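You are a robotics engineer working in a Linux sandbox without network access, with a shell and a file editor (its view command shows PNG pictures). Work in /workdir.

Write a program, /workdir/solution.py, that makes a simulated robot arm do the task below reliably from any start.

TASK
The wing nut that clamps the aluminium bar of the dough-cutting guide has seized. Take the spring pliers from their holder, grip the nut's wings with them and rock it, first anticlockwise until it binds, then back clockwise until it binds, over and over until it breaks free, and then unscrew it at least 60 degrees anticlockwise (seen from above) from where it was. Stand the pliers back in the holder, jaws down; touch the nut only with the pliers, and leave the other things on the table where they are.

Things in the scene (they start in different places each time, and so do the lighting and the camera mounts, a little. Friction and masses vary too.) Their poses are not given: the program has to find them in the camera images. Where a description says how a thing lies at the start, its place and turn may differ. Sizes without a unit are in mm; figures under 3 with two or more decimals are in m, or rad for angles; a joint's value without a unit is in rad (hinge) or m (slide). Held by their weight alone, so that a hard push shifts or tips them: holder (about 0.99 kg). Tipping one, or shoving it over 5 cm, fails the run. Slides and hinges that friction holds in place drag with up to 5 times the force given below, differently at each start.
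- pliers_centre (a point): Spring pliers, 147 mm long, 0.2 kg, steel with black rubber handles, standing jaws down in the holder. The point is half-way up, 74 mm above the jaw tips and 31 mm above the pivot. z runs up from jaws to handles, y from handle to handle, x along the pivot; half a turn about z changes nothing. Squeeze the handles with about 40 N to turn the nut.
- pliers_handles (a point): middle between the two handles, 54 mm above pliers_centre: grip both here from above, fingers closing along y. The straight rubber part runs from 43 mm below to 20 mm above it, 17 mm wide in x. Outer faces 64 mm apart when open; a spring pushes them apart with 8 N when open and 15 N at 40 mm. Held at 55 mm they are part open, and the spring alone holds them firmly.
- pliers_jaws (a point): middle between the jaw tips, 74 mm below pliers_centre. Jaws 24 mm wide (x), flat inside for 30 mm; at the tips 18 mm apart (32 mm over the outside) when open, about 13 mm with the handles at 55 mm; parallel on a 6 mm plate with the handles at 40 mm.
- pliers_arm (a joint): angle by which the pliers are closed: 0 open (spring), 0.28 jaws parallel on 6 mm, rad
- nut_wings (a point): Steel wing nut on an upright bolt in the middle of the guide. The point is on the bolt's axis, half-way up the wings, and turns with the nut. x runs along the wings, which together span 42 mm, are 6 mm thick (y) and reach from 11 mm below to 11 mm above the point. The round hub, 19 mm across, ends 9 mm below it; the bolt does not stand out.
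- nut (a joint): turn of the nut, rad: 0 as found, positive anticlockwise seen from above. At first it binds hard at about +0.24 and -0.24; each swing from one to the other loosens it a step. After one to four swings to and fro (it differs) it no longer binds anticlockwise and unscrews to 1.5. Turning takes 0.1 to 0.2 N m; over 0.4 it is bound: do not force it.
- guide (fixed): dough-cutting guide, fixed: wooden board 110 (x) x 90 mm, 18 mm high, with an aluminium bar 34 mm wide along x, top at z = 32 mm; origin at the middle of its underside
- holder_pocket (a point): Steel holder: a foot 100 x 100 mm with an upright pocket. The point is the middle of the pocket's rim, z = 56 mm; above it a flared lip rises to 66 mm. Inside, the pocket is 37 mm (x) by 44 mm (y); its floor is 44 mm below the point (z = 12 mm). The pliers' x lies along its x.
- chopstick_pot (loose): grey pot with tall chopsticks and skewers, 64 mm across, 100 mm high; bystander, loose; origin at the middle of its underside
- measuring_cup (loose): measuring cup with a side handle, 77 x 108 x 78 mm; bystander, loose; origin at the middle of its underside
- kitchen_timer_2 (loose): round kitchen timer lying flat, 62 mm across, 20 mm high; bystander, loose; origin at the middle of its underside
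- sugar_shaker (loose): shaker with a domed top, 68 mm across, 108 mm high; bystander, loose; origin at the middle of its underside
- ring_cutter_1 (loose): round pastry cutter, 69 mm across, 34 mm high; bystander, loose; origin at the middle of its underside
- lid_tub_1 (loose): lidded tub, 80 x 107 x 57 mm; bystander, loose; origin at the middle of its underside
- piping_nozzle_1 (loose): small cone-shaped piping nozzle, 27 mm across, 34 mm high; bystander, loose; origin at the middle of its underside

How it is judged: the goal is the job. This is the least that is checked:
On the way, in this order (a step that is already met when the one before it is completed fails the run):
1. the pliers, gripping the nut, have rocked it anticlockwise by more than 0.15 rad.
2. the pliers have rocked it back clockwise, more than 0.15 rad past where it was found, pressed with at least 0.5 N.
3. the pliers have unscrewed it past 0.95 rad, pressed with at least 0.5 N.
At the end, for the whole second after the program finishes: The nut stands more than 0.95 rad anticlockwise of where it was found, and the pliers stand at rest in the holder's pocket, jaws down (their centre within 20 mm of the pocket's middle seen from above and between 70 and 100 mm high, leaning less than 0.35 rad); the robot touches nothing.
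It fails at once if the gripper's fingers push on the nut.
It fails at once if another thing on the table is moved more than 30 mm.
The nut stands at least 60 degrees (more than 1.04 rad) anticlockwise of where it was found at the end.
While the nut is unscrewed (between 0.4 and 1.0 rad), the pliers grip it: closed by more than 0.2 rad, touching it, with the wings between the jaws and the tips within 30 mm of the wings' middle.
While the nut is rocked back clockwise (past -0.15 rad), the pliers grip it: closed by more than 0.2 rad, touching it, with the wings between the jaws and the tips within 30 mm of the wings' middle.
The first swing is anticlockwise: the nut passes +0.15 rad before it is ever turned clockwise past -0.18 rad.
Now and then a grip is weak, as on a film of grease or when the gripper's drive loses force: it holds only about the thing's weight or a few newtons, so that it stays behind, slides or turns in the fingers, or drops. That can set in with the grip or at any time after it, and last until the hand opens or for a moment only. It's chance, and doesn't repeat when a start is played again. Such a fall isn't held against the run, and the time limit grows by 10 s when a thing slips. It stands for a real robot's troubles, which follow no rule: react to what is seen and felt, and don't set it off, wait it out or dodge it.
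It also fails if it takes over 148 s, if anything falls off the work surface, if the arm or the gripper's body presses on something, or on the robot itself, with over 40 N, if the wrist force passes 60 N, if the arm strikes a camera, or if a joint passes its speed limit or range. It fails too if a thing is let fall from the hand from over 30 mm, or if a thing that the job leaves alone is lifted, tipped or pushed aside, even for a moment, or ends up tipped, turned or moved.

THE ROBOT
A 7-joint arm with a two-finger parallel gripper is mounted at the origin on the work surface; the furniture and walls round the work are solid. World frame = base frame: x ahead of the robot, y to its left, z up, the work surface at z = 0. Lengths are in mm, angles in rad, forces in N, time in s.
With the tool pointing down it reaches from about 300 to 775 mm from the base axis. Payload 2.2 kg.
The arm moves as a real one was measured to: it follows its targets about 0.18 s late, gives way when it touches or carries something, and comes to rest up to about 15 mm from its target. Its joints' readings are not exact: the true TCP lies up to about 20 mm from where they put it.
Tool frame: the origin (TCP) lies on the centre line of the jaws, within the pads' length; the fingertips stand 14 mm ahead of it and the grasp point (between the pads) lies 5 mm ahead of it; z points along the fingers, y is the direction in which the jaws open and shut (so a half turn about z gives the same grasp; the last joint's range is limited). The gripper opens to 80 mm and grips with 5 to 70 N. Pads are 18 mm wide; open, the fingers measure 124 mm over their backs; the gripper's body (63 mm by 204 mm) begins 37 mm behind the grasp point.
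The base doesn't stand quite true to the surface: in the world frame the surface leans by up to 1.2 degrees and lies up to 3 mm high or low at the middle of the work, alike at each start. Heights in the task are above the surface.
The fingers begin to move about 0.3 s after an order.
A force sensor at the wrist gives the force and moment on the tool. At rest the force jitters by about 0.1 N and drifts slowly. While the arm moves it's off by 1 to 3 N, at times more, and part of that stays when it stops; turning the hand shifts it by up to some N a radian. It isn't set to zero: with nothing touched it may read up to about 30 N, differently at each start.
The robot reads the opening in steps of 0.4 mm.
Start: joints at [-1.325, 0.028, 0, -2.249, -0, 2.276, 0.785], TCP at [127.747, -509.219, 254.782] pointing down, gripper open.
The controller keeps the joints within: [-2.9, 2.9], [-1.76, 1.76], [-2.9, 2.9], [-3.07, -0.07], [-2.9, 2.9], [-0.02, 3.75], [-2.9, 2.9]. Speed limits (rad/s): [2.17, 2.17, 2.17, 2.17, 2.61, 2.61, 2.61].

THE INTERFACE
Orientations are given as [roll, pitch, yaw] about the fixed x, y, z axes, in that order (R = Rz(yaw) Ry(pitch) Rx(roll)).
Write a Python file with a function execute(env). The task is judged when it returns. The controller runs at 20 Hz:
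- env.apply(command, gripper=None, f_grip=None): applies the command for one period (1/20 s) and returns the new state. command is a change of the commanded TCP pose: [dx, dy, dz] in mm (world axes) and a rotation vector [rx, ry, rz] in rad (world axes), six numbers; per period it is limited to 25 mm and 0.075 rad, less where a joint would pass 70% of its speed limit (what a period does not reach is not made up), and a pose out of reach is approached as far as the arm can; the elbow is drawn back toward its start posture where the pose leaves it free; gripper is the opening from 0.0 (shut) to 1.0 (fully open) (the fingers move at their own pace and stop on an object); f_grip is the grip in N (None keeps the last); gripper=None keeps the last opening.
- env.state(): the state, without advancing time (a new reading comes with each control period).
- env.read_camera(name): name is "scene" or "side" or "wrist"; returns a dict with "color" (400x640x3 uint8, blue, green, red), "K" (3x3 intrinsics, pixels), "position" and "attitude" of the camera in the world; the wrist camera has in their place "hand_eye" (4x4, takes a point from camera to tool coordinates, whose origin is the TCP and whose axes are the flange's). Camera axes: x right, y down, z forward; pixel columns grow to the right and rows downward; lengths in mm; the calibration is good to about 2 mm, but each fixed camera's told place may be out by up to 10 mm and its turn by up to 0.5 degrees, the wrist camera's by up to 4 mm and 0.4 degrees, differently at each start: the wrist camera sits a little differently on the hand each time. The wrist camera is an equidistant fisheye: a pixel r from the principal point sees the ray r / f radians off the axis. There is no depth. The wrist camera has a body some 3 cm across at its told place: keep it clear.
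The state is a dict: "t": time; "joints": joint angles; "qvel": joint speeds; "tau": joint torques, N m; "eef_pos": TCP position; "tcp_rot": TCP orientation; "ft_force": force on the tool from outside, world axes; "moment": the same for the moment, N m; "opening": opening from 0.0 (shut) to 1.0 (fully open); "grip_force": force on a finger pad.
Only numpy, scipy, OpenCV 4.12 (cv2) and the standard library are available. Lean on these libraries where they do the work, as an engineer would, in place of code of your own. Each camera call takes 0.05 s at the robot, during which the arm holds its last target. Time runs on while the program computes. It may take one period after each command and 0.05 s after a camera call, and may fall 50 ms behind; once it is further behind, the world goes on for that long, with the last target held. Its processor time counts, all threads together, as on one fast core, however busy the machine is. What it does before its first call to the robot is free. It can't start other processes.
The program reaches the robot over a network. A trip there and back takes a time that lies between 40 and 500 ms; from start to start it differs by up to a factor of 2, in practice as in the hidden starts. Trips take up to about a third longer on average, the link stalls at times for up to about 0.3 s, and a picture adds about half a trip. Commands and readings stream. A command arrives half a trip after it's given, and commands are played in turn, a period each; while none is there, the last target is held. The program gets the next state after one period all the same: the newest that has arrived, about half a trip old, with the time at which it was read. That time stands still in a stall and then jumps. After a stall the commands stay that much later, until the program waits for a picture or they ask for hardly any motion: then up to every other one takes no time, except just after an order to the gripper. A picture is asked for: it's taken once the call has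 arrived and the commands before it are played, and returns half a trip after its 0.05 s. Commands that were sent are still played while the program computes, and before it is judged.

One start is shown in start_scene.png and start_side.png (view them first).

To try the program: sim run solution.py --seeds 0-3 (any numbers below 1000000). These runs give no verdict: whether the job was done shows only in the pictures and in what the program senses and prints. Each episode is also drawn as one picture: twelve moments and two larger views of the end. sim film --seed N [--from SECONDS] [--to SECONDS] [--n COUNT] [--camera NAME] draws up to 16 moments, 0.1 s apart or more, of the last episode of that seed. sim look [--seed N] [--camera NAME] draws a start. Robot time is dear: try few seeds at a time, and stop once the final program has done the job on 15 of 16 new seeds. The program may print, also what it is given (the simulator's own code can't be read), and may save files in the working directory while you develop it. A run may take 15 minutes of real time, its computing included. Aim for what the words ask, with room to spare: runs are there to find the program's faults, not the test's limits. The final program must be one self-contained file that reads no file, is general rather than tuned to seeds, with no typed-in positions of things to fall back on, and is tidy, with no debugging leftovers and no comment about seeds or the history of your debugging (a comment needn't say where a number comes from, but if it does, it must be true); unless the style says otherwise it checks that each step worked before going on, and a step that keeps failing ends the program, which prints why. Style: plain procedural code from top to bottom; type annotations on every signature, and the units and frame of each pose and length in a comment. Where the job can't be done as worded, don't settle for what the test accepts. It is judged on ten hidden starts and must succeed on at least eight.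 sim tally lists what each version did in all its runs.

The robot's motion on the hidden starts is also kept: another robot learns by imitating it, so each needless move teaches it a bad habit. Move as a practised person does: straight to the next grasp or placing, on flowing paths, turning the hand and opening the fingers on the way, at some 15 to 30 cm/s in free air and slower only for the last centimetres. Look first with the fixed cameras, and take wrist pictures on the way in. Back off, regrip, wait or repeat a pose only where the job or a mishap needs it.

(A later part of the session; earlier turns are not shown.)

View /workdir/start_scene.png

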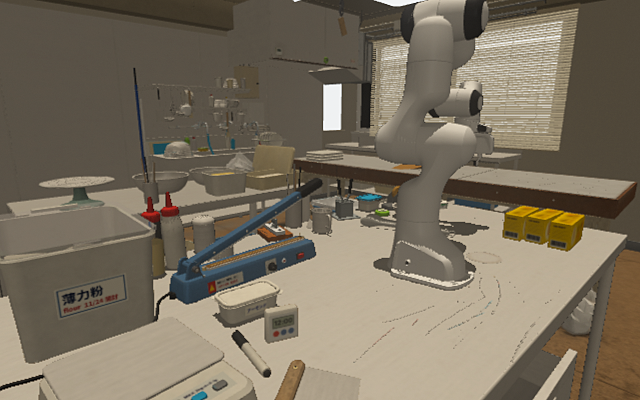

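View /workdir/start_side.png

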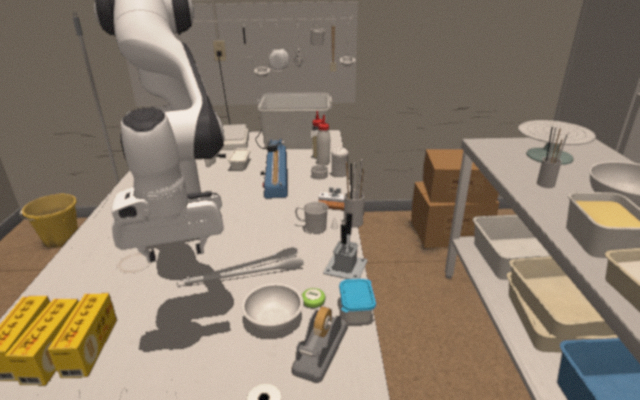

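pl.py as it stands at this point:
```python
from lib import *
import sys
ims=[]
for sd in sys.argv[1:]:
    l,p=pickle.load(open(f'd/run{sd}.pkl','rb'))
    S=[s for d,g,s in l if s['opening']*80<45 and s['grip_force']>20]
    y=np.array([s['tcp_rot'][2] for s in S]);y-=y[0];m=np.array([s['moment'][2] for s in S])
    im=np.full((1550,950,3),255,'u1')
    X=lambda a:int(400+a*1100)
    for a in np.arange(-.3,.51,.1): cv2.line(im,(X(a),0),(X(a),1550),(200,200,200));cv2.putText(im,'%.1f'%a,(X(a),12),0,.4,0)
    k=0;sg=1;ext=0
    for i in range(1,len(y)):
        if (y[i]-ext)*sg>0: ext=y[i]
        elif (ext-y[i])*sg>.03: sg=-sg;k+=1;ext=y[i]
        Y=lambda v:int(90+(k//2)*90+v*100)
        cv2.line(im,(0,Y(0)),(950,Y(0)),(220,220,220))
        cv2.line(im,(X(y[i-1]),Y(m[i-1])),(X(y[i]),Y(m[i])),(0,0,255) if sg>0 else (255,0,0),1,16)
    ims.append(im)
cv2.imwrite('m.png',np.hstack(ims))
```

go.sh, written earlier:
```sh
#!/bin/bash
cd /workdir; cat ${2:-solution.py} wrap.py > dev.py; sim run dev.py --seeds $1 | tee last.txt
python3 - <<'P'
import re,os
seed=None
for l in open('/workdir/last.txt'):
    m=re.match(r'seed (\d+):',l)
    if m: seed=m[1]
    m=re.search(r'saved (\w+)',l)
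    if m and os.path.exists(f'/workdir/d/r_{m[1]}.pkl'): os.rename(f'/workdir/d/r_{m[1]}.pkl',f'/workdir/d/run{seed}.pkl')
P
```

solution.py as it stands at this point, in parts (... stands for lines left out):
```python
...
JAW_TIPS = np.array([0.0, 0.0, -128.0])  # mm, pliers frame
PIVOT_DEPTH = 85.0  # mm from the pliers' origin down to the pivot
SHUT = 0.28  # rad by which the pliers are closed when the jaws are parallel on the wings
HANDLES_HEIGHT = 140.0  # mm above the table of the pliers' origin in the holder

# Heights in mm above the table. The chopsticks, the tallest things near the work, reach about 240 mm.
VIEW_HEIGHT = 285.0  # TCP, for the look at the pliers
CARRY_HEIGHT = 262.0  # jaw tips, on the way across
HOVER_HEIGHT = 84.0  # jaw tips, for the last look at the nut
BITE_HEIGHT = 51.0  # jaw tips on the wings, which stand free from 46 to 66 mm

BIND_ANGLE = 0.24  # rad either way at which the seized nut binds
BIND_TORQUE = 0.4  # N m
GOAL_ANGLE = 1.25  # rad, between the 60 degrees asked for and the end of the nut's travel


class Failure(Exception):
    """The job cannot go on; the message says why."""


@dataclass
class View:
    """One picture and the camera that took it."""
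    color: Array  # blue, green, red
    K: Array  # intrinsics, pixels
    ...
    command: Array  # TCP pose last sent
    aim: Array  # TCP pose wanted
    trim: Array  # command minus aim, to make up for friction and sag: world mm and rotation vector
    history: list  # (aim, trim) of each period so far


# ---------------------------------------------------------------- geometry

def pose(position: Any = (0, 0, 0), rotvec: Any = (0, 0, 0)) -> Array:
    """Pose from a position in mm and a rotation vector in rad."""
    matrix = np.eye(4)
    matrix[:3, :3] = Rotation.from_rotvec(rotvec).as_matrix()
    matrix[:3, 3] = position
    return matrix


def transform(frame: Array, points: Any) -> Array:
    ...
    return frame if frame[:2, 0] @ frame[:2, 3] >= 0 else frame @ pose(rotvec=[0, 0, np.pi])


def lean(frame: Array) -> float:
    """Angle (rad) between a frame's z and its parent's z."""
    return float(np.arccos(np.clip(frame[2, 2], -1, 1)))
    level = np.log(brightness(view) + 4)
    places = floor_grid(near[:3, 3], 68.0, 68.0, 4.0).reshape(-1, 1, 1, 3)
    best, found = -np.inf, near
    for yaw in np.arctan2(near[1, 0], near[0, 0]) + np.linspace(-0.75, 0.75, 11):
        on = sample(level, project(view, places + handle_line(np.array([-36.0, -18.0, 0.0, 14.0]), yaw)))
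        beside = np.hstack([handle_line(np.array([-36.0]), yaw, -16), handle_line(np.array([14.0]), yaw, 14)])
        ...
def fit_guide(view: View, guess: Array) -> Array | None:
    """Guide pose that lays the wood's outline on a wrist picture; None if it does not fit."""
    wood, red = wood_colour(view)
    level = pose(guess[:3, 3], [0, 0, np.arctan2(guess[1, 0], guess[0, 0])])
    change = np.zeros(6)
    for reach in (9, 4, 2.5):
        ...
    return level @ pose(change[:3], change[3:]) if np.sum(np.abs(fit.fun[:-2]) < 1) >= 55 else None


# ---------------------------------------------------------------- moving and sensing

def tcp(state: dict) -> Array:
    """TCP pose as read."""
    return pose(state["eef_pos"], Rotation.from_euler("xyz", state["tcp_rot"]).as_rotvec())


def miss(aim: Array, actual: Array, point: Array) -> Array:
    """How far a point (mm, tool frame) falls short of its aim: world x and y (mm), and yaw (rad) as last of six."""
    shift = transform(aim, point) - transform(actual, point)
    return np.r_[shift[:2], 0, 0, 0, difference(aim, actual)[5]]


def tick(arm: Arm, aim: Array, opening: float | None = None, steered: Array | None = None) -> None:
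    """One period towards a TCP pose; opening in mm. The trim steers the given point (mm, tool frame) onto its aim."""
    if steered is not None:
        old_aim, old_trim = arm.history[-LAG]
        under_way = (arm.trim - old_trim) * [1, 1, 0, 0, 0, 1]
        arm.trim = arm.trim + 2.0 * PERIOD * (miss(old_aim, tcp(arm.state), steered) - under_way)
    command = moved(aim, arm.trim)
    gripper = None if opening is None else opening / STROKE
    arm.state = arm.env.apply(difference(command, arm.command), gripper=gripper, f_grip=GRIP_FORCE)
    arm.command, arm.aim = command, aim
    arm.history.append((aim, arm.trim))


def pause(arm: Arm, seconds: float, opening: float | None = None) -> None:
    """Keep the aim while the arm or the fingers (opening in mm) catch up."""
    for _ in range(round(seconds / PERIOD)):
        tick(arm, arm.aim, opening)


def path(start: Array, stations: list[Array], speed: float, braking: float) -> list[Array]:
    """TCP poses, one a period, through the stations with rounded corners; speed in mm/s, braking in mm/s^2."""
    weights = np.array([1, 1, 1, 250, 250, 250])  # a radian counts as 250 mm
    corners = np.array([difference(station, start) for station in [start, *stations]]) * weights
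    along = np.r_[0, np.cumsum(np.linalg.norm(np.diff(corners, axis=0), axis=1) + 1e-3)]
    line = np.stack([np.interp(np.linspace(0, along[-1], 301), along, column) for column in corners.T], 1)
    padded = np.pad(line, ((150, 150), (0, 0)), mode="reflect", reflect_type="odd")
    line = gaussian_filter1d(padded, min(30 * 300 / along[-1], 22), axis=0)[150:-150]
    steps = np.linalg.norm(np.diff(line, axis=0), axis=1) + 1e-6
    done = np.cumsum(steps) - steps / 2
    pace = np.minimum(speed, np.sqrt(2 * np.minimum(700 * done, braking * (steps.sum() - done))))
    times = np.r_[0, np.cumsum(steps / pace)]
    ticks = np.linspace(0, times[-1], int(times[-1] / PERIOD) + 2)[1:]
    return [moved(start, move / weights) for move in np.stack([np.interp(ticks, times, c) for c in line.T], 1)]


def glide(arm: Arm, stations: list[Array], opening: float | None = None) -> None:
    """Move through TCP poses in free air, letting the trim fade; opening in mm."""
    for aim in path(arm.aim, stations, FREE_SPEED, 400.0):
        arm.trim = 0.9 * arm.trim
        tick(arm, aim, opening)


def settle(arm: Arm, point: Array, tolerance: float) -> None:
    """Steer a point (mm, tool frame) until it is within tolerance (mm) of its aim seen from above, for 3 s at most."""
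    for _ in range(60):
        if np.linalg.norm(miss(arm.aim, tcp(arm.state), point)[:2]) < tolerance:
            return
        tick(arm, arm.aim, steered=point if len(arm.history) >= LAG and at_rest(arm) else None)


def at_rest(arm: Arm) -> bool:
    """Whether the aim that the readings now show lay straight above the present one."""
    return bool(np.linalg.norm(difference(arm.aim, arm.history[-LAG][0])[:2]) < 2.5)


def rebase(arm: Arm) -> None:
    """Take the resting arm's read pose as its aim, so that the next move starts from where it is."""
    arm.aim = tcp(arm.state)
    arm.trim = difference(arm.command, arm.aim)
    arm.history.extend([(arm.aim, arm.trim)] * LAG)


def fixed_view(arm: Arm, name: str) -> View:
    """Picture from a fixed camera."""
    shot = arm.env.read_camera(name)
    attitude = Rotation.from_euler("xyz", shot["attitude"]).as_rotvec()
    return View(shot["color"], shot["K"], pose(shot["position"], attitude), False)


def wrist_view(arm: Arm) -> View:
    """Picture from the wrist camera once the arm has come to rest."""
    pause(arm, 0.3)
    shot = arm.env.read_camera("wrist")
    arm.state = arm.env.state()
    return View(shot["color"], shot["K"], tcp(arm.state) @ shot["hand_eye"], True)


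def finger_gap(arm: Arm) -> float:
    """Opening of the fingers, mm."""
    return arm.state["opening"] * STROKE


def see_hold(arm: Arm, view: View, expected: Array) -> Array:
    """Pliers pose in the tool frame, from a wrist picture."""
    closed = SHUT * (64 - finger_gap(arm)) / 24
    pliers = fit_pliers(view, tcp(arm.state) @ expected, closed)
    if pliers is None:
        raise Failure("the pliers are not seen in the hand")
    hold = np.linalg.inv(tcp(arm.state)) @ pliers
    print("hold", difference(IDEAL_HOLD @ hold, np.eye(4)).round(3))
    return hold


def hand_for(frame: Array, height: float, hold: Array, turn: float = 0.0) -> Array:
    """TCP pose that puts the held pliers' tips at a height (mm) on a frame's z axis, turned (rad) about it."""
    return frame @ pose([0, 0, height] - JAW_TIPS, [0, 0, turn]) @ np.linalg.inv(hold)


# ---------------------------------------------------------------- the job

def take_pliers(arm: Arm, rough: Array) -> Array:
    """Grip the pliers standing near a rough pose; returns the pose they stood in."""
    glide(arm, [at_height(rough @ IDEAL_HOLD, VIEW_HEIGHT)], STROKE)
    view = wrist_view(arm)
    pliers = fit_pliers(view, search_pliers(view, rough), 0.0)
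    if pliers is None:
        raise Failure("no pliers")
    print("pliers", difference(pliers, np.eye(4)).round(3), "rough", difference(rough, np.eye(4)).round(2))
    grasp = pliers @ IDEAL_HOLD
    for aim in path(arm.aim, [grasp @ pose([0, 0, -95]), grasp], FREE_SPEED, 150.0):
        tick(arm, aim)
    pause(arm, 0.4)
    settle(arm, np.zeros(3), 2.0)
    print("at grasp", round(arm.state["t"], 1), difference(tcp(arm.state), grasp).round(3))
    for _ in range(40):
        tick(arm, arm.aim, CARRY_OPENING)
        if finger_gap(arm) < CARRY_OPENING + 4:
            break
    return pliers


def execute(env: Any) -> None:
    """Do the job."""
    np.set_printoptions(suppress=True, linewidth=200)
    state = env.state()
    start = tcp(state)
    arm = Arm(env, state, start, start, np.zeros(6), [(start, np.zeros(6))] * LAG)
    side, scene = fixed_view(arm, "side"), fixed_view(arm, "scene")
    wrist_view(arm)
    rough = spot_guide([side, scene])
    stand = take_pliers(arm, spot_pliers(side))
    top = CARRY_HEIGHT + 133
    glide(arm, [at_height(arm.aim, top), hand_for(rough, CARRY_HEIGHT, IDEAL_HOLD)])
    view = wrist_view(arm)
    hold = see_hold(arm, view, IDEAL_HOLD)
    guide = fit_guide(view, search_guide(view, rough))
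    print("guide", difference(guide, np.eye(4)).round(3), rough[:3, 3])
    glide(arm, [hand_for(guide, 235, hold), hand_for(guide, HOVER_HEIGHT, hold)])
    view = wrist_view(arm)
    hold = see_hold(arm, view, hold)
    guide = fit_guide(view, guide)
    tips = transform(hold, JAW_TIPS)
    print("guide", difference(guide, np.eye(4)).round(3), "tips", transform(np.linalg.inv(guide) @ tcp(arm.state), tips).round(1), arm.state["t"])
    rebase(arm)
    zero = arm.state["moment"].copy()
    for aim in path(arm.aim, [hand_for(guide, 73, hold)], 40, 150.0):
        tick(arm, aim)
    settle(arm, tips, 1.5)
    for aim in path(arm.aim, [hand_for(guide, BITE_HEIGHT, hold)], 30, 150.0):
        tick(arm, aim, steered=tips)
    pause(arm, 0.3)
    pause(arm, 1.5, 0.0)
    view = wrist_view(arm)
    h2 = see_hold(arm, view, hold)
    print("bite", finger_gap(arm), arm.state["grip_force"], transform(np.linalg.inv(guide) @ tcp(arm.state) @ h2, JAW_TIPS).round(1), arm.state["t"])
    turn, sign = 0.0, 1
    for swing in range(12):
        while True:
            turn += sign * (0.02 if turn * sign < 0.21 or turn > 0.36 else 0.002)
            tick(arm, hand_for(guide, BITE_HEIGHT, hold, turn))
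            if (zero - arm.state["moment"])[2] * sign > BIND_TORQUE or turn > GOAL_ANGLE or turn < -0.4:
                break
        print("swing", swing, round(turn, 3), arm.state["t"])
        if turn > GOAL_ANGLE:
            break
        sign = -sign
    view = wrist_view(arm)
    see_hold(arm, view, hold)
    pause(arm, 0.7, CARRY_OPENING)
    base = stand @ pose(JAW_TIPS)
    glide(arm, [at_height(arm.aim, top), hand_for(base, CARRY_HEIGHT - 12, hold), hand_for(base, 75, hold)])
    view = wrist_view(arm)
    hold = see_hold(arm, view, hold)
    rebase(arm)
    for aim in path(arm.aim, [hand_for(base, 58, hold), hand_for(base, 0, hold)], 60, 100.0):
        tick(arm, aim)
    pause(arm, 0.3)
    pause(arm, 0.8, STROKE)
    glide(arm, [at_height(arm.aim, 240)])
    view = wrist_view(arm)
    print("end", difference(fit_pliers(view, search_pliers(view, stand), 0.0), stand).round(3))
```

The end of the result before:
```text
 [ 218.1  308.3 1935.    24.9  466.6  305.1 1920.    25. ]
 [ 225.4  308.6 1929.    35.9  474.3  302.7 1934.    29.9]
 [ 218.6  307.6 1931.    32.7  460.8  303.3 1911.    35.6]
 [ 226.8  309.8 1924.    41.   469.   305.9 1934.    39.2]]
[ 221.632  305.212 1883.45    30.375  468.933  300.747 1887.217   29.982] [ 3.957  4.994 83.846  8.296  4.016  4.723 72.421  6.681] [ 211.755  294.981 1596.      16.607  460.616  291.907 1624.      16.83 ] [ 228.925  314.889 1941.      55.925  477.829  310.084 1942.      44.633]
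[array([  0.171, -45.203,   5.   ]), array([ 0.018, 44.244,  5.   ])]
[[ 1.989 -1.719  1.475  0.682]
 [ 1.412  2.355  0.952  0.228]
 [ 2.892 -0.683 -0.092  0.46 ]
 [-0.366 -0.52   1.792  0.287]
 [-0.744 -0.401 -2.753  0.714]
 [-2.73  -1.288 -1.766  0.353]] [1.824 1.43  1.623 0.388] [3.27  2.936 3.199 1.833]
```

```bash
cd /workdir; python3 - <<'E'
s=open('solution.py').read()
a=s.index('# ---------------------------------------------------------------- moving and sensing')
head=s[:a]
head=head.replace('''HOVER_HEIGHT = 84.0''','''HOVER_HEIGHT = 105.0''').replace('''BITE_HEIGHT = 51.0  # jaw tips on the wings, which stand free from 46 to 66 mm
''','''WINGS_TOP = 66.0
BITE_HEIGHT = 52.0  # jaw tips on the wings, clear of the hub, which ends at 46 mm
POCKET_FLOOR = 12.0
POCKET_LIP = 66.0
''').replace('''HANDLES_HEIGHT = 140.0  # mm above the table of the pliers' origin in the holder
''','''BITE_OPENING = 37.0  # mm between the fingers with the jaws squeezed on the wings
PADS = np.array([[0.1, -45.2, 5.0], [0.1, 44.2, 5.0]])  # mm, tool frame: middles of the open pads' dark patches
PAD_PIXELS = 1950  # size of such a patch in a wrist picture
''').replace('''VIEW_HEIGHT = 285.0''','''HANDLES_HEIGHT = 140.0  # pliers' origin in the holder
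VIEW_HEIGHT = 285.0''').replace('''BIND_TORQUE = 0.4  # N m
''','''BIND_TORQUE = 0.4  # N m
SWING = 0.32  # rad of aim that press the nut into its bind, since the arm and the grip give way
''').replace('''class Failure(Exception):
    """The job cannot go on; the message says why."""
''','''class Failure(Exception):
    """The job cannot go on; the message says why."""


class Mishap(Exception):
    """A step went wrong in a way that a fresh grip on the pliers may cure."""
''').replace('''    history: list  # (aim, trim) of each period so far
''','''    history: list  # (aim, trim) of each period so far
    mount_error: Array  # mm, tool frame: the wrist camera's true place less its told one
    hold: Array | None = None  # pliers pose in the tool frame while they are held


@dataclass
class Nut:
    """What the program knows of the nut."""
    guide: Array  # guide pose, rough until the wrist camera has seen it
    angle: float = 0.0  # rad anticlockwise of where it was found, which is with its wings along the bar
    free: bool = False  # it no longer binds anticlockwise
''')
head=head.replace('''def lean(frame''','''def yaw_of(frame: Array) -> float:
    """Heading (rad) of a frame's x seen from above."""
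    return float(np.arctan2(frame[1, 0], frame[0, 0]))


def lean(frame''').replace("np.arctan2(near[1, 0], near[0, 0])","yaw_of(near)").replace("np.arctan2(guess[1, 0], guess[0, 0])","yaw_of(guess)")
tail='''# ---------------------------------------------------------------- moving

def tcp(state: dict) -> Array:
    """TCP pose as read."""
    return pose(state["eef_pos"], Rotation.from_euler("xyz", state["tcp_rot"]).as_rotvec())


def finger_gap(arm: Arm) -> float:
    """Opening of the fingers, mm."""
    return arm.state["opening"] * STROKE


def miss(aim: Array, actual: Array, point: Array) -> Array:
    """How far a point (mm, tool frame) is from its aim seen from above: world x, y (mm) and, last of six, yaw (rad)."""
    shift = transform(aim, point) - transform(actual, point)
    return np.r_[shift[:2], 0, 0, 0, difference(aim, actual)[5]]


def tick(arm: Arm, aim: Array, opening: float | None = None) -> None:
    """One period towards a TCP pose; opening in mm. Notices when held pliers leave the fingers."""
    command = moved(aim, arm.trim)
    gripper = None if opening is None else opening / STROKE
    arm.state = arm.env.apply(difference(command, arm.command), gripper=gripper, f_grip=GRIP_FORCE)
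    arm.command, arm.aim = command, aim
    arm.history.append((aim, arm.trim))
    if arm.hold is not None and arm.state["grip_force"] < 0.5:
        arm.hold = None
        raise Mishap("the pliers slid out of the fingers")


def steer(arm: Arm, point: Array) -> None:
    """Adjust the trim so that a point (mm, tool frame) comes over its aim, allowing for the readings' delay."""
    old_aim, old_trim = arm.history[-LAG]
    if np.linalg.norm(miss(arm.history[-LAG - 4][0], arm.history[-LAG + 4][0], point)[:2]) < 3:
        under_way = (arm.trim - old_trim) * [1, 1, 0, 0, 0, 1]
        arm.trim = arm.trim + 2.0 * PERIOD * (miss(old_aim, tcp(arm.state), point) - under_way)


def pause(arm: Arm, seconds: float, opening: float | None = None) -> None:
    """Keep the aim while the arm or the fingers (opening in mm) catch up."""
    for _ in range(round(seconds / PERIOD)):
        tick(arm, arm.aim, opening)


def glide(arm: Arm, stations: list[Array], opening: float | None = None) -> None:
    """Move through TCP poses in free air on one path with rounded corners; opening in mm."""
    start = arm.aim
    weights = np.array([1, 1, 1, 250, 250, 250])  # a radian counts as 250 mm
    corners = np.array([difference(station, start) for station in [start, *stations]]) * weights
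    along = np.r_[0, np.cumsum(np.linalg.norm(np.diff(corners, axis=0), axis=1) + 1e-3)]
    line = np.stack([np.interp(np.linspace(0, along[-1], 301), along, column) for column in corners.T], 1)
    padded = np.pad(line, ((150, 150), (0, 0)), mode="reflect", reflect_type="odd")
    line = gaussian_filter1d(padded, min(35 * 300 / along[-1], 22), axis=0)[150:-150]
    steps = np.linalg.norm(np.diff(line, axis=0), axis=1) + 1e-6
    done = np.cumsum(steps) - steps / 2
    pace = np.minimum(FREE_SPEED, np.sqrt(2 * np.minimum(600 * done, 400 * (steps.sum() - done))))  # mm/s
    times = np.r_[0, np.cumsum(steps / pace)]
    for time in np.linspace(0, times[-1], int(times[-1] / PERIOD) + 2)[1:]:
        arm.trim = 0.95 * arm.trim
        tick(arm, moved(start, np.array([np.interp(time, times, column) for column in line.T]) / weights), opening)


def lower(arm: Arm, goal: Array, point: Array, briskness: float, gate: float, tolerance: float) -> bool:
    """Come down on a TCP pose, slowing as it nears; False if something is in the way.

    The speed is briskness (1/s) times the height left. The arm waits at gate (mm above the goal), for 3 s at most,
    until a point (mm, tool frame) is within tolerance (mm) of the goal's vertical.
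    """
    offset = difference(arm.aim, goal)
    height, waited, unloaded = offset[2], 0.0, arm.state["ft_force"][2]
    for time in itertools.count(PERIOD, PERIOD):
        lined_up = time > LAG * PERIOD and np.linalg.norm(miss(goal, tcp(arm.state), point)[:2]) < tolerance
        if height <= gate and not lined_up and waited < 3:
            waited += PERIOD
        elif height > 0:
            if height <= gate:
                gate = -1.0
            height = max(height - PERIOD * min(max(briskness * height, 22.0), 600 * time), 0.0)
        else:
            break
        left = (1 + np.cos(np.pi * min(time / 0.6, 1))) / 2
        steer(arm, point)
        tick(arm, moved(goal, np.r_[offset[:2] * left, height, offset[3:] * left]))
        if arm.state["ft_force"][2] - unloaded > 8:
            return False
    return True


def rebase(arm: Arm) -> None:
    """Take the resting arm's read pose as its aim, so that the next move starts from where it is."""
    arm.aim = tcp(arm.state)
    arm.trim = difference(arm.command, arm.aim)
    arm.history.extend([(arm.aim, arm.trim)] * 2 * LAG)


def hand_for(place: Array, hold: Array) -> Array:
    """TCP pose that puts the pliers (hold: their pose in the tool frame) with their tips at a pose."""
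    return place @ pose(-JAW_TIPS) @ np.linalg.inv(hold)


def shifted_onto(arm: Arm, place: Array) -> Array:
    """TCP pose that brings the held pliers' tips and heading to a pose without tilting the hand."""
    turned = moved(arm.aim, [0, 0, 0, 0, 0, yaw_of(np.linalg.inv(arm.aim @ arm.hold) @ place)])
    return moved(turned, np.r_[place[:3, 3] - transform(turned @ arm.hold, JAW_TIPS), 0, 0, 0])


def overhead(hand: Array) -> Array:
    """The same TCP pose at the height where held pliers clear everything."""
    return at_height(hand, CARRY_HEIGHT - JAW_TIPS[2] + GRASP_AHEAD)


# ---------------------------------------------------------------- looking

def fixed_view(arm: Arm, name: str) -> View:
    """Picture from a fixed camera."""
    shot = arm.env.read_camera(name)
    attitude = Rotation.from_euler("xyz", shot["attitude"]).as_rotvec()
    return View(shot["color"], shot["K"], pose(shot["position"], attitude), False)


def measure_mount(arm: Arm) -> Array:
    """The wrist camera's true place less its told one (mm, tool frame), from where it sees the open pads."""
    shot = arm.env.read_camera("wrist")
    view = View(shot["color"], shot["K"], shot["hand_eye"], True)  # here the camera's pose is in the tool frame
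    grey = cv2.GaussianBlur(brightness(view), (0, 0), 0.8)
    seen = []
    for column, row in project(view, PADS).round().astype(int):
        window = grey[row - 45:row + 46, column - 35:column + 36]
        dark = (window < np.sort(window, axis=None)[PAD_PIXELS]).astype(np.uint8)
        _, _, stats, centres = cv2.connectedComponentsWithStats(cv2.morphologyEx(dark, cv2.MORPH_OPEN, np.ones((7, 7))))
        seen.append(centres[1 + stats[1:, cv2.CC_STAT_AREA].argmax()] + [column - 35, row - 45])
    return least_squares(lambda error: (project(view, PADS - error) - seen).ravel(), np.zeros(3), bounds=(-4.5, 4.5)).x


def wrist_view(arm: Arm) -> View:
    """Picture from the wrist camera once the arm has come to rest."""
    pause(arm, 0.4)
    shot = arm.env.read_camera("wrist")
    arm.state = arm.env.state()
    return View(shot["color"], shot["K"], tcp(arm.state) @ pose(arm.mount_error) @ shot["hand_eye"], True)


def see_hold(arm: Arm, view: View) -> None:
    """Measure how the pliers sit in the fingers."""
    closed = SHUT * np.clip((64 - finger_gap(arm)) / 24, 0, 1)
    pliers = fit_pliers(view, tcp(arm.state) @ arm.hold, closed)
    if pliers is None:
        raise Failure("the pliers' handles cannot be made out in the fingers")
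    arm.hold = np.linalg.inv(tcp(arm.state)) @ pliers
    print("hold", round(arm.state["t"], 1), difference(IDEAL_HOLD @ arm.hold, np.eye(4)).round(3))  # DBG


def see_guide(view: View, near: Array) -> Array:
    """Guide pose, made upright through the wings, from a wrist picture."""
    guide = fit_guide(view, search_guide(view, near))
    if guide is None:
        raise Mishap("the guide cannot be made out")
    wings = np.array([0, 0, BITE_HEIGHT])
    print("guide", difference(guide, np.eye(4)).round(3))  # DBG
    return pose(transform(guide, wings) - wings, [0, 0, yaw_of(guide)])


def see_standing_pliers(arm: Arm, near: Array) -> Array | None:
    """Pose of the pliers standing near a rough one, from a new wrist picture; None if they do not stand there."""
    view = wrist_view(arm)
    pliers = fit_pliers(view, search_pliers(view, near), 0.0)
    print("pliers", round(arm.state["t"], 1), pliers is not None and difference(pliers, np.eye(4)).round(3))  # DBG
    return pliers if pliers is not None and lean(pliers) < 0.35 else None


# ---------------------------------------------------------------- the pliers

def take_pliers(arm: Arm, pliers: Array) -> None:
    """Come down on the standing pliers (their pose) and grip their handles part open."""
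    if not lower(arm, pliers @ IDEAL_HOLD, np.zeros(3), 2.0, 0.0, 2.5):
        raise Mishap("the fingers struck the handles")
    for _ in range(50):
        tick(arm, arm.aim, CARRY_OPENING)
        if finger_gap(arm) < CARRY_OPENING + 4 and arm.state["grip_force"] > 5:
            arm.hold = IDEAL_HOLD
            return
    raise Mishap("the fingers did not get a firm hold of the handles")


def return_pliers(arm: Arm, pocket: Array) -> None:
    """Carry the pliers to the holder (pocket: pose of their tips when standing there) and let go of them."""
    above = hand_for(pocket @ pose([0, 0, HOVER_HEIGHT - POCKET_FLOOR]), arm.hold)
    glide(arm, [overhead(arm.aim), overhead(above), above])
    for _ in range(3):
        see_hold(arm, wrist_view(arm))
        rebase(arm)
        goal = shifted_onto(arm, pocket)
        lower(arm, goal, transform(arm.hold, JAW_TIPS), 1.6, POCKET_LIP - POCKET_FLOOR + 4, 5.0)
        if wait_until_down(arm, goal, 6.0):
            arm.hold = None
            open_fingers(arm, STROKE)
            return
        glide(arm, [hand_for(pocket @ pose([0, 0, HOVER_HEIGHT - POCKET_FLOOR]), arm.hold)])
    raise Failure("the pliers do not go into the holder")


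def wait_until_down(arm: Arm, goal: Array, tolerance: float) -> bool:
    """Whether the readings soon show the TCP within tolerance (mm) of the height of a goal pose."""
    for _ in range(LAG + 10):
        if arm.state["eef_pos"][2] - goal[2, 3] < tolerance:
            return True
        tick(arm, arm.aim)
    return False


def open_fingers(arm: Arm, opening: float) -> None:
    """Widen the fingers to an opening (mm), and wait until they are seen to be well on the way."""
    for _ in range(50):
        tick(arm, arm.aim, opening)
        if finger_gap(arm) > opening - 12:
            return
    raise Failure("the fingers do not open")


# ---------------------------------------------------------------- the nut

def jaws_at(nut: Nut, height: float) -> Array:
    """Pose for the pliers' tips on the bolt's axis at a height (mm), in line with the wings."""
    return nut.guide @ pose([0, 0, height], [0, 0, nut.angle])


def check_hold(arm: Arm) -> None:
    """Make sure that the pliers sit well enough in the fingers to work with."""
    slip = IDEAL_HOLD @ arm.hold
    if lean(slip) > 0.15 or np.any(np.abs(slip[:3, 3]) > [7, 7, 12]):
        raise Mishap("the pliers have slipped in the fingers")


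def bring_pliers(arm: Arm, nut: Nut) -> None:
    """Carry the pliers from the holder to just above the nut, finding it on the way."""
    glide(arm, [overhead(arm.aim), hand_for(jaws_at(nut, CARRY_HEIGHT), arm.hold)])
    view = wrist_view(arm)
    see_hold(arm, view)
    nut.guide = see_guide(view, nut.guide)
    check_hold(arm)
    glide(arm, [hand_for(jaws_at(nut, CARRY_HEIGHT - 35), arm.hold), hand_for(jaws_at(nut, HOVER_HEIGHT), arm.hold)])


def bite_nut(arm: Arm, nut: Nut) -> float:
    """Lower the jaws over the wings and squeeze; returns the wrist's reading of torque (N m about z) when unloaded."""
    for _ in range(3):
        view = wrist_view(arm)
        see_hold(arm, view)
        nut.guide = see_guide(view, nut.guide)
        check_hold(arm)
        rebase(arm)
        unloaded = arm.state["moment"][2]
        goal, tips = shifted_onto(arm, jaws_at(nut, BITE_HEIGHT)), transform(arm.hold, JAW_TIPS)
        if lower(arm, goal, tips, 0.8, WINGS_TOP - BITE_HEIGHT + 5, 2.0):
            for _ in range(50):
                steer(arm, tips)
                tick(arm, arm.aim, 0.0)
                if arm.state["grip_force"] > 0.8 * GRIP_FORCE:
                    break
            print("bite", round(arm.state["t"], 1), round(finger_gap(arm), 1), (transform(np.linalg.inv(jaws_at(nut, 0)) @ tcp(arm.state), tips)).round(1))  # DBG
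            if biting(arm) and arm.state["eef_pos"][2] - goal[2, 3] < 8:
                return unloaded
            open_fingers(arm, CARRY_OPENING)
        glide(arm, [hand_for(jaws_at(nut, HOVER_HEIGHT), arm.hold)])
    raise Mishap("the jaws do not close on the wings")


def biting(arm: Arm) -> bool:
    """Whether the fingers squeeze the handles as they do with the wings flat between the jaws."""
    return abs(finger_gap(arm) - BITE_OPENING) < 3.5 and arm.state["grip_force"] > 0.5 * GRIP_FORCE


def turn_to(arm: Arm, nut: Nut, straight: Array, angle: float) -> None:
    """One period of turning the nut towards an angle (rad); straight is the TCP pose that holds it at angle 0."""
    tick(arm, nut.guide @ pose(rotvec=[0, 0, angle]) @ np.linalg.inv(nut.guide) @ straight)
    if not biting(arm):
        raise Mishap("the jaws have lost their bite")
    nut.angle = difference(tcp(arm.state), straight)[5]


def swing(arm: Arm, nut: Nut, straight: Array, unloaded: float, way: int) -> bool:
    """Swing the nut briskly one way (+1 anticlockwise), then lean on it; True if it binds, False if it runs on."""
    angle = start = difference(arm.aim, straight)[5]
    while way * angle < SWING:
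        speed = 0.35 if way * angle < -0.08 else 1.4
        angle = way * min(way * angle + speed * PERIOD, SWING)
        turn_to(arm, nut, straight, angle)
    for _ in range(80):
        torque = way * (unloaded - arm.state["moment"][2])
        if way * nut.angle > BIND_ANGLE + 0.01 and torque > BIND_TORQUE:
            return True
        if way * nut.angle > BIND_ANGLE + 0.07 and torque < 0.75 * BIND_TORQUE:
            return False
        angle += way * 0.03 * PERIOD
        turn_to(arm, nut, straight, angle)
    raise Mishap("the nut does not follow the hand")


def loosen_nut(arm: Arm, nut: Nut, unloaded: float) -> None:
    """Rock the gripped nut from bind to bind until it runs on anticlockwise, then unscrew it."""
    straight = nut.guide @ pose(rotvec=[0, 0, -nut.angle]) @ np.linalg.inv(nut.guide) @ arm.aim
    arm.trim = arm.trim * [1, 1, 1, 1, 1, 0]
    n = 0  # DBG
    while not nut.free:
        if arm.state["t"] > 125:
            raise Failure("the nut has not come free in the time there is")
        if not swing(arm, nut, straight, unloaded, +1):
            nut.free = True
        elif not swing(arm, nut, straight, unloaded, -1):
            raise Mishap("no bind is felt clockwise, so the jaws are not turning the nut")
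        n += 1  # DBG
    print("free", n - 1, round(arm.state["t"], 1))  # DBG
    start = difference(arm.aim, straight)[5]
    for share in np.linspace(0, 1, 36)[1:]:
        turn_to(arm, nut, straight, start + (GOAL_ANGLE - start) * (1 - np.cos(np.pi * share)) / 2)
    for _ in range(40):
        if nut.angle > GOAL_ANGLE - 0.12:
            return
        turn_to(arm, nut, straight, GOAL_ANGLE)
    raise Mishap("the nut does not unscrew")


# ---------------------------------------------------------------- the job

def do_job(arm: Arm) -> None:
    """Find things, work the nut loose and put the pliers back, gripping them afresh after a mishap."""
    side, scene = fixed_view(arm, "side"), fixed_view(arm, "scene")
    arm.mount_error = measure_mount(arm)
    nut = Nut(spot_guide([side, scene]))
    rough = spot_pliers(side)
    print("rough", difference(rough, np.eye(4)).round(2), nut.guide[:2, 3], arm.mount_error.round(1), round(arm.state["t"], 1))  # DBG
    glide(arm, [at_height(rough @ IDEAL_HOLD, VIEW_HEIGHT)], STROKE)
    pliers = see_standing_pliers(arm, rough)
    if pliers is None:
        raise Failure("the pliers are not where the side camera showed them")
    home, pocket = pliers, pliers @ pose(JAW_TIPS)
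    unscrewed = False
    for _ in range(4):
        try:
            take_pliers(arm, pliers)
            bring_pliers(arm, nut)
            loosen_nut(arm, nut, bite_nut(arm, nut))
            unscrewed = True
        except Mishap as mishap:
            print(f"{arm.state['t']:.1f} s: {mishap}")
        try:
            if arm.hold is not None:
                open_fingers(arm, CARRY_OPENING)
                print("angle", round(nut.angle, 3), round(difference(tcp(arm.state), nut.guide @ IDEAL_HOLD)[5], 3))  # DBG
                return_pliers(arm, pocket)
        except Mishap as mishap:
            print(f"{arm.state['t']:.1f} s: {mishap}")
        glide(arm, [at_height(arm.aim, max(arm.aim[2, 3], VIEW_HEIGHT - 50)), at_height(home @ IDEAL_HOLD, VIEW_HEIGHT - 30)], STROKE)
        pliers = see_standing_pliers(arm, home)
        if pliers is None:
            raise Failure("the pliers do not stand in the holder")
        if unscrewed:
            print(f"done: the nut is unscrewed by {nut.angle:.2f} rad and the pliers stand in the holder")
            return
    raise Failure("four tries have gone wrong")


def execute(env: Any) -> None:
    """Entry point."""
    np.set_printoptions(suppress=True, linewidth=200)  # DBG
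    state = env.state()
    start, zero = tcp(state), np.zeros(6)
    try:
        do_job(Arm(env, state, start, start, zero, [(start, zero)] * 2 * LAG, np.zeros(3)))
    except Failure as failure:
        print(f"stopped: {failure}")
'''
open('work.py','w').write(head+tail)
E
sed -i 's/\${2:-solution.py}/${2:-work.py}/' go.sh; ./go.sh 0-3; python3 pl.py 0 1; cp m.png m2.png;  python3 pl.py 2 3
```

```text
seed 0: ran (128.45 s, 0.46 s of it while the program computed)
  peaks (forces smoothed over 0.04 s; joint_speed as a share of its limit): {'wrist_N': 5.28, 'joint_speed': 0.43}
  printed:
    rough [ 480.   -258.    140.      0.      0.     -0.52] [450. 180.] [ 2.  -1.7  1.5] 0.0
    pliers 6.2 [ 486.87  -260.741  150.047   -0.036   -0.023   -0.554]
    hold 14.3 [-3.731  0.436 -4.451  0.027 -0.033  0.002]
    guide [505.692 189.236  -2.863  -0.003  -0.004   0.323]
    hold 17.1 [-3.485  0.51  -4.267  0.026 -0.032  0.002]
    guide [503.466 187.021  -3.106  -0.015  -0.057   0.332]
    bite 20.3 37.6 [ 0.5  1.3 54.1]
    stopped: the nut has not come free in the time there is
    saved 78414
seed 1: ran (130.18 s, 0.45 s of it while the program computed)
  peaks (forces smoothed over 0.04 s; joint_speed as a share of its limit): {'wrist_N': 6.23, 'joint_speed': 0.44}
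  printed:
    rough [464.  54. 140.   0.   0.   0.] [ 468. -300.] [1.4 2.4 1. ] 0.0
    pliers 6.6 [467.208  85.129 143.681  -0.026  -0.017   0.034]
    hold 14.1 [-3.186  0.523 -6.353  0.013 -0.032  0.003]
    guide [ 501.179 -313.835    6.022   -0.015   -0.003   -0.153]
    hold 16.6 [-3.215  0.509 -6.405  0.014 -0.037  0.001]
    guide [ 500.181 -311.94     6.778   -0.042   -0.045   -0.152]
    bite 19.7 37.2 [ 1.5  0.5 54.7]
    stopped: the nut has not come free in the time there is
    saved 32070
seed 2: ran (128.29 s, 0.48 s of it while the program computed)
  peaks (forces smoothed over 0.04 s; joint_speed as a share of its limit): {'wrist_N': 6.0, 'joint_speed': 0.45}
  printed:
    rough [ 460.  -170.   140.     0.     0.    -0.7] [450.  90.] [ 2.9 -0.7 -0.1] 0.0
    pliers 6.2 [ 459.01  -183.645  146.734   -0.034   -0.03    -0.676]
    hold 13.6 [-3.845  0.408 -3.916  0.006 -0.031  0.007]
    guide [506.355  73.326  -0.858   0.045  -0.032  -0.984]
    hold 16.8 [-3.832  0.355 -4.1    0.007 -0.036  0.011]
    guide [503.316  74.7    -1.604  -0.031  -0.072  -0.977]
    bite 20.2 37.2 [ 0.3  0.2 54.2]
    stopped: the nut has not come free in the time there is
    saved 32715
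seed 3: ran (129.62 s, 0.47 s of it while the program computed)
  peaks (forces smoothed over 0.04 s; joint_speed as a share of its limit): {'wrist_N': 6.22, 'joint_speed': 0.46}
  printed:
    rough [ 444.   -162.    140.      0.      0.      0.35] [438. 204.] [-0.4 -0.5  1.8] 0.0
    pliers 6.3 [ 444.4   -151.269  147.018   -0.042   -0.005    0.449]
    hold 13.7 [-0.377  0.403 -5.156  0.013 -0.018 -0.006]
    guide [448.833 209.115  -3.41   -0.012  -0.005   0.028]
    hold 16.3 [-0.4    0.402 -5.151  0.013 -0.021 -0.006]
    guide [447.454 209.248  -3.442  -0.019  -0.04    0.035]
    bite 19.5 37.2 [ 0.8  1.  52. ]
    stopped: the nut has not come free in the time there is
    saved 60375
seed 0 drawn, picture: /workdir/pics/film_11_0.png
seed 1 drawn, picture: /workdir/pics/film_11_1.png
seed 2 drawn, picture: /workdir/pics/film_11_2.png
seed 3 drawn, picture: /workdir/pics/film_11_3.png
4 run
```

View /workdir/m2.png

View /workdir/m.png

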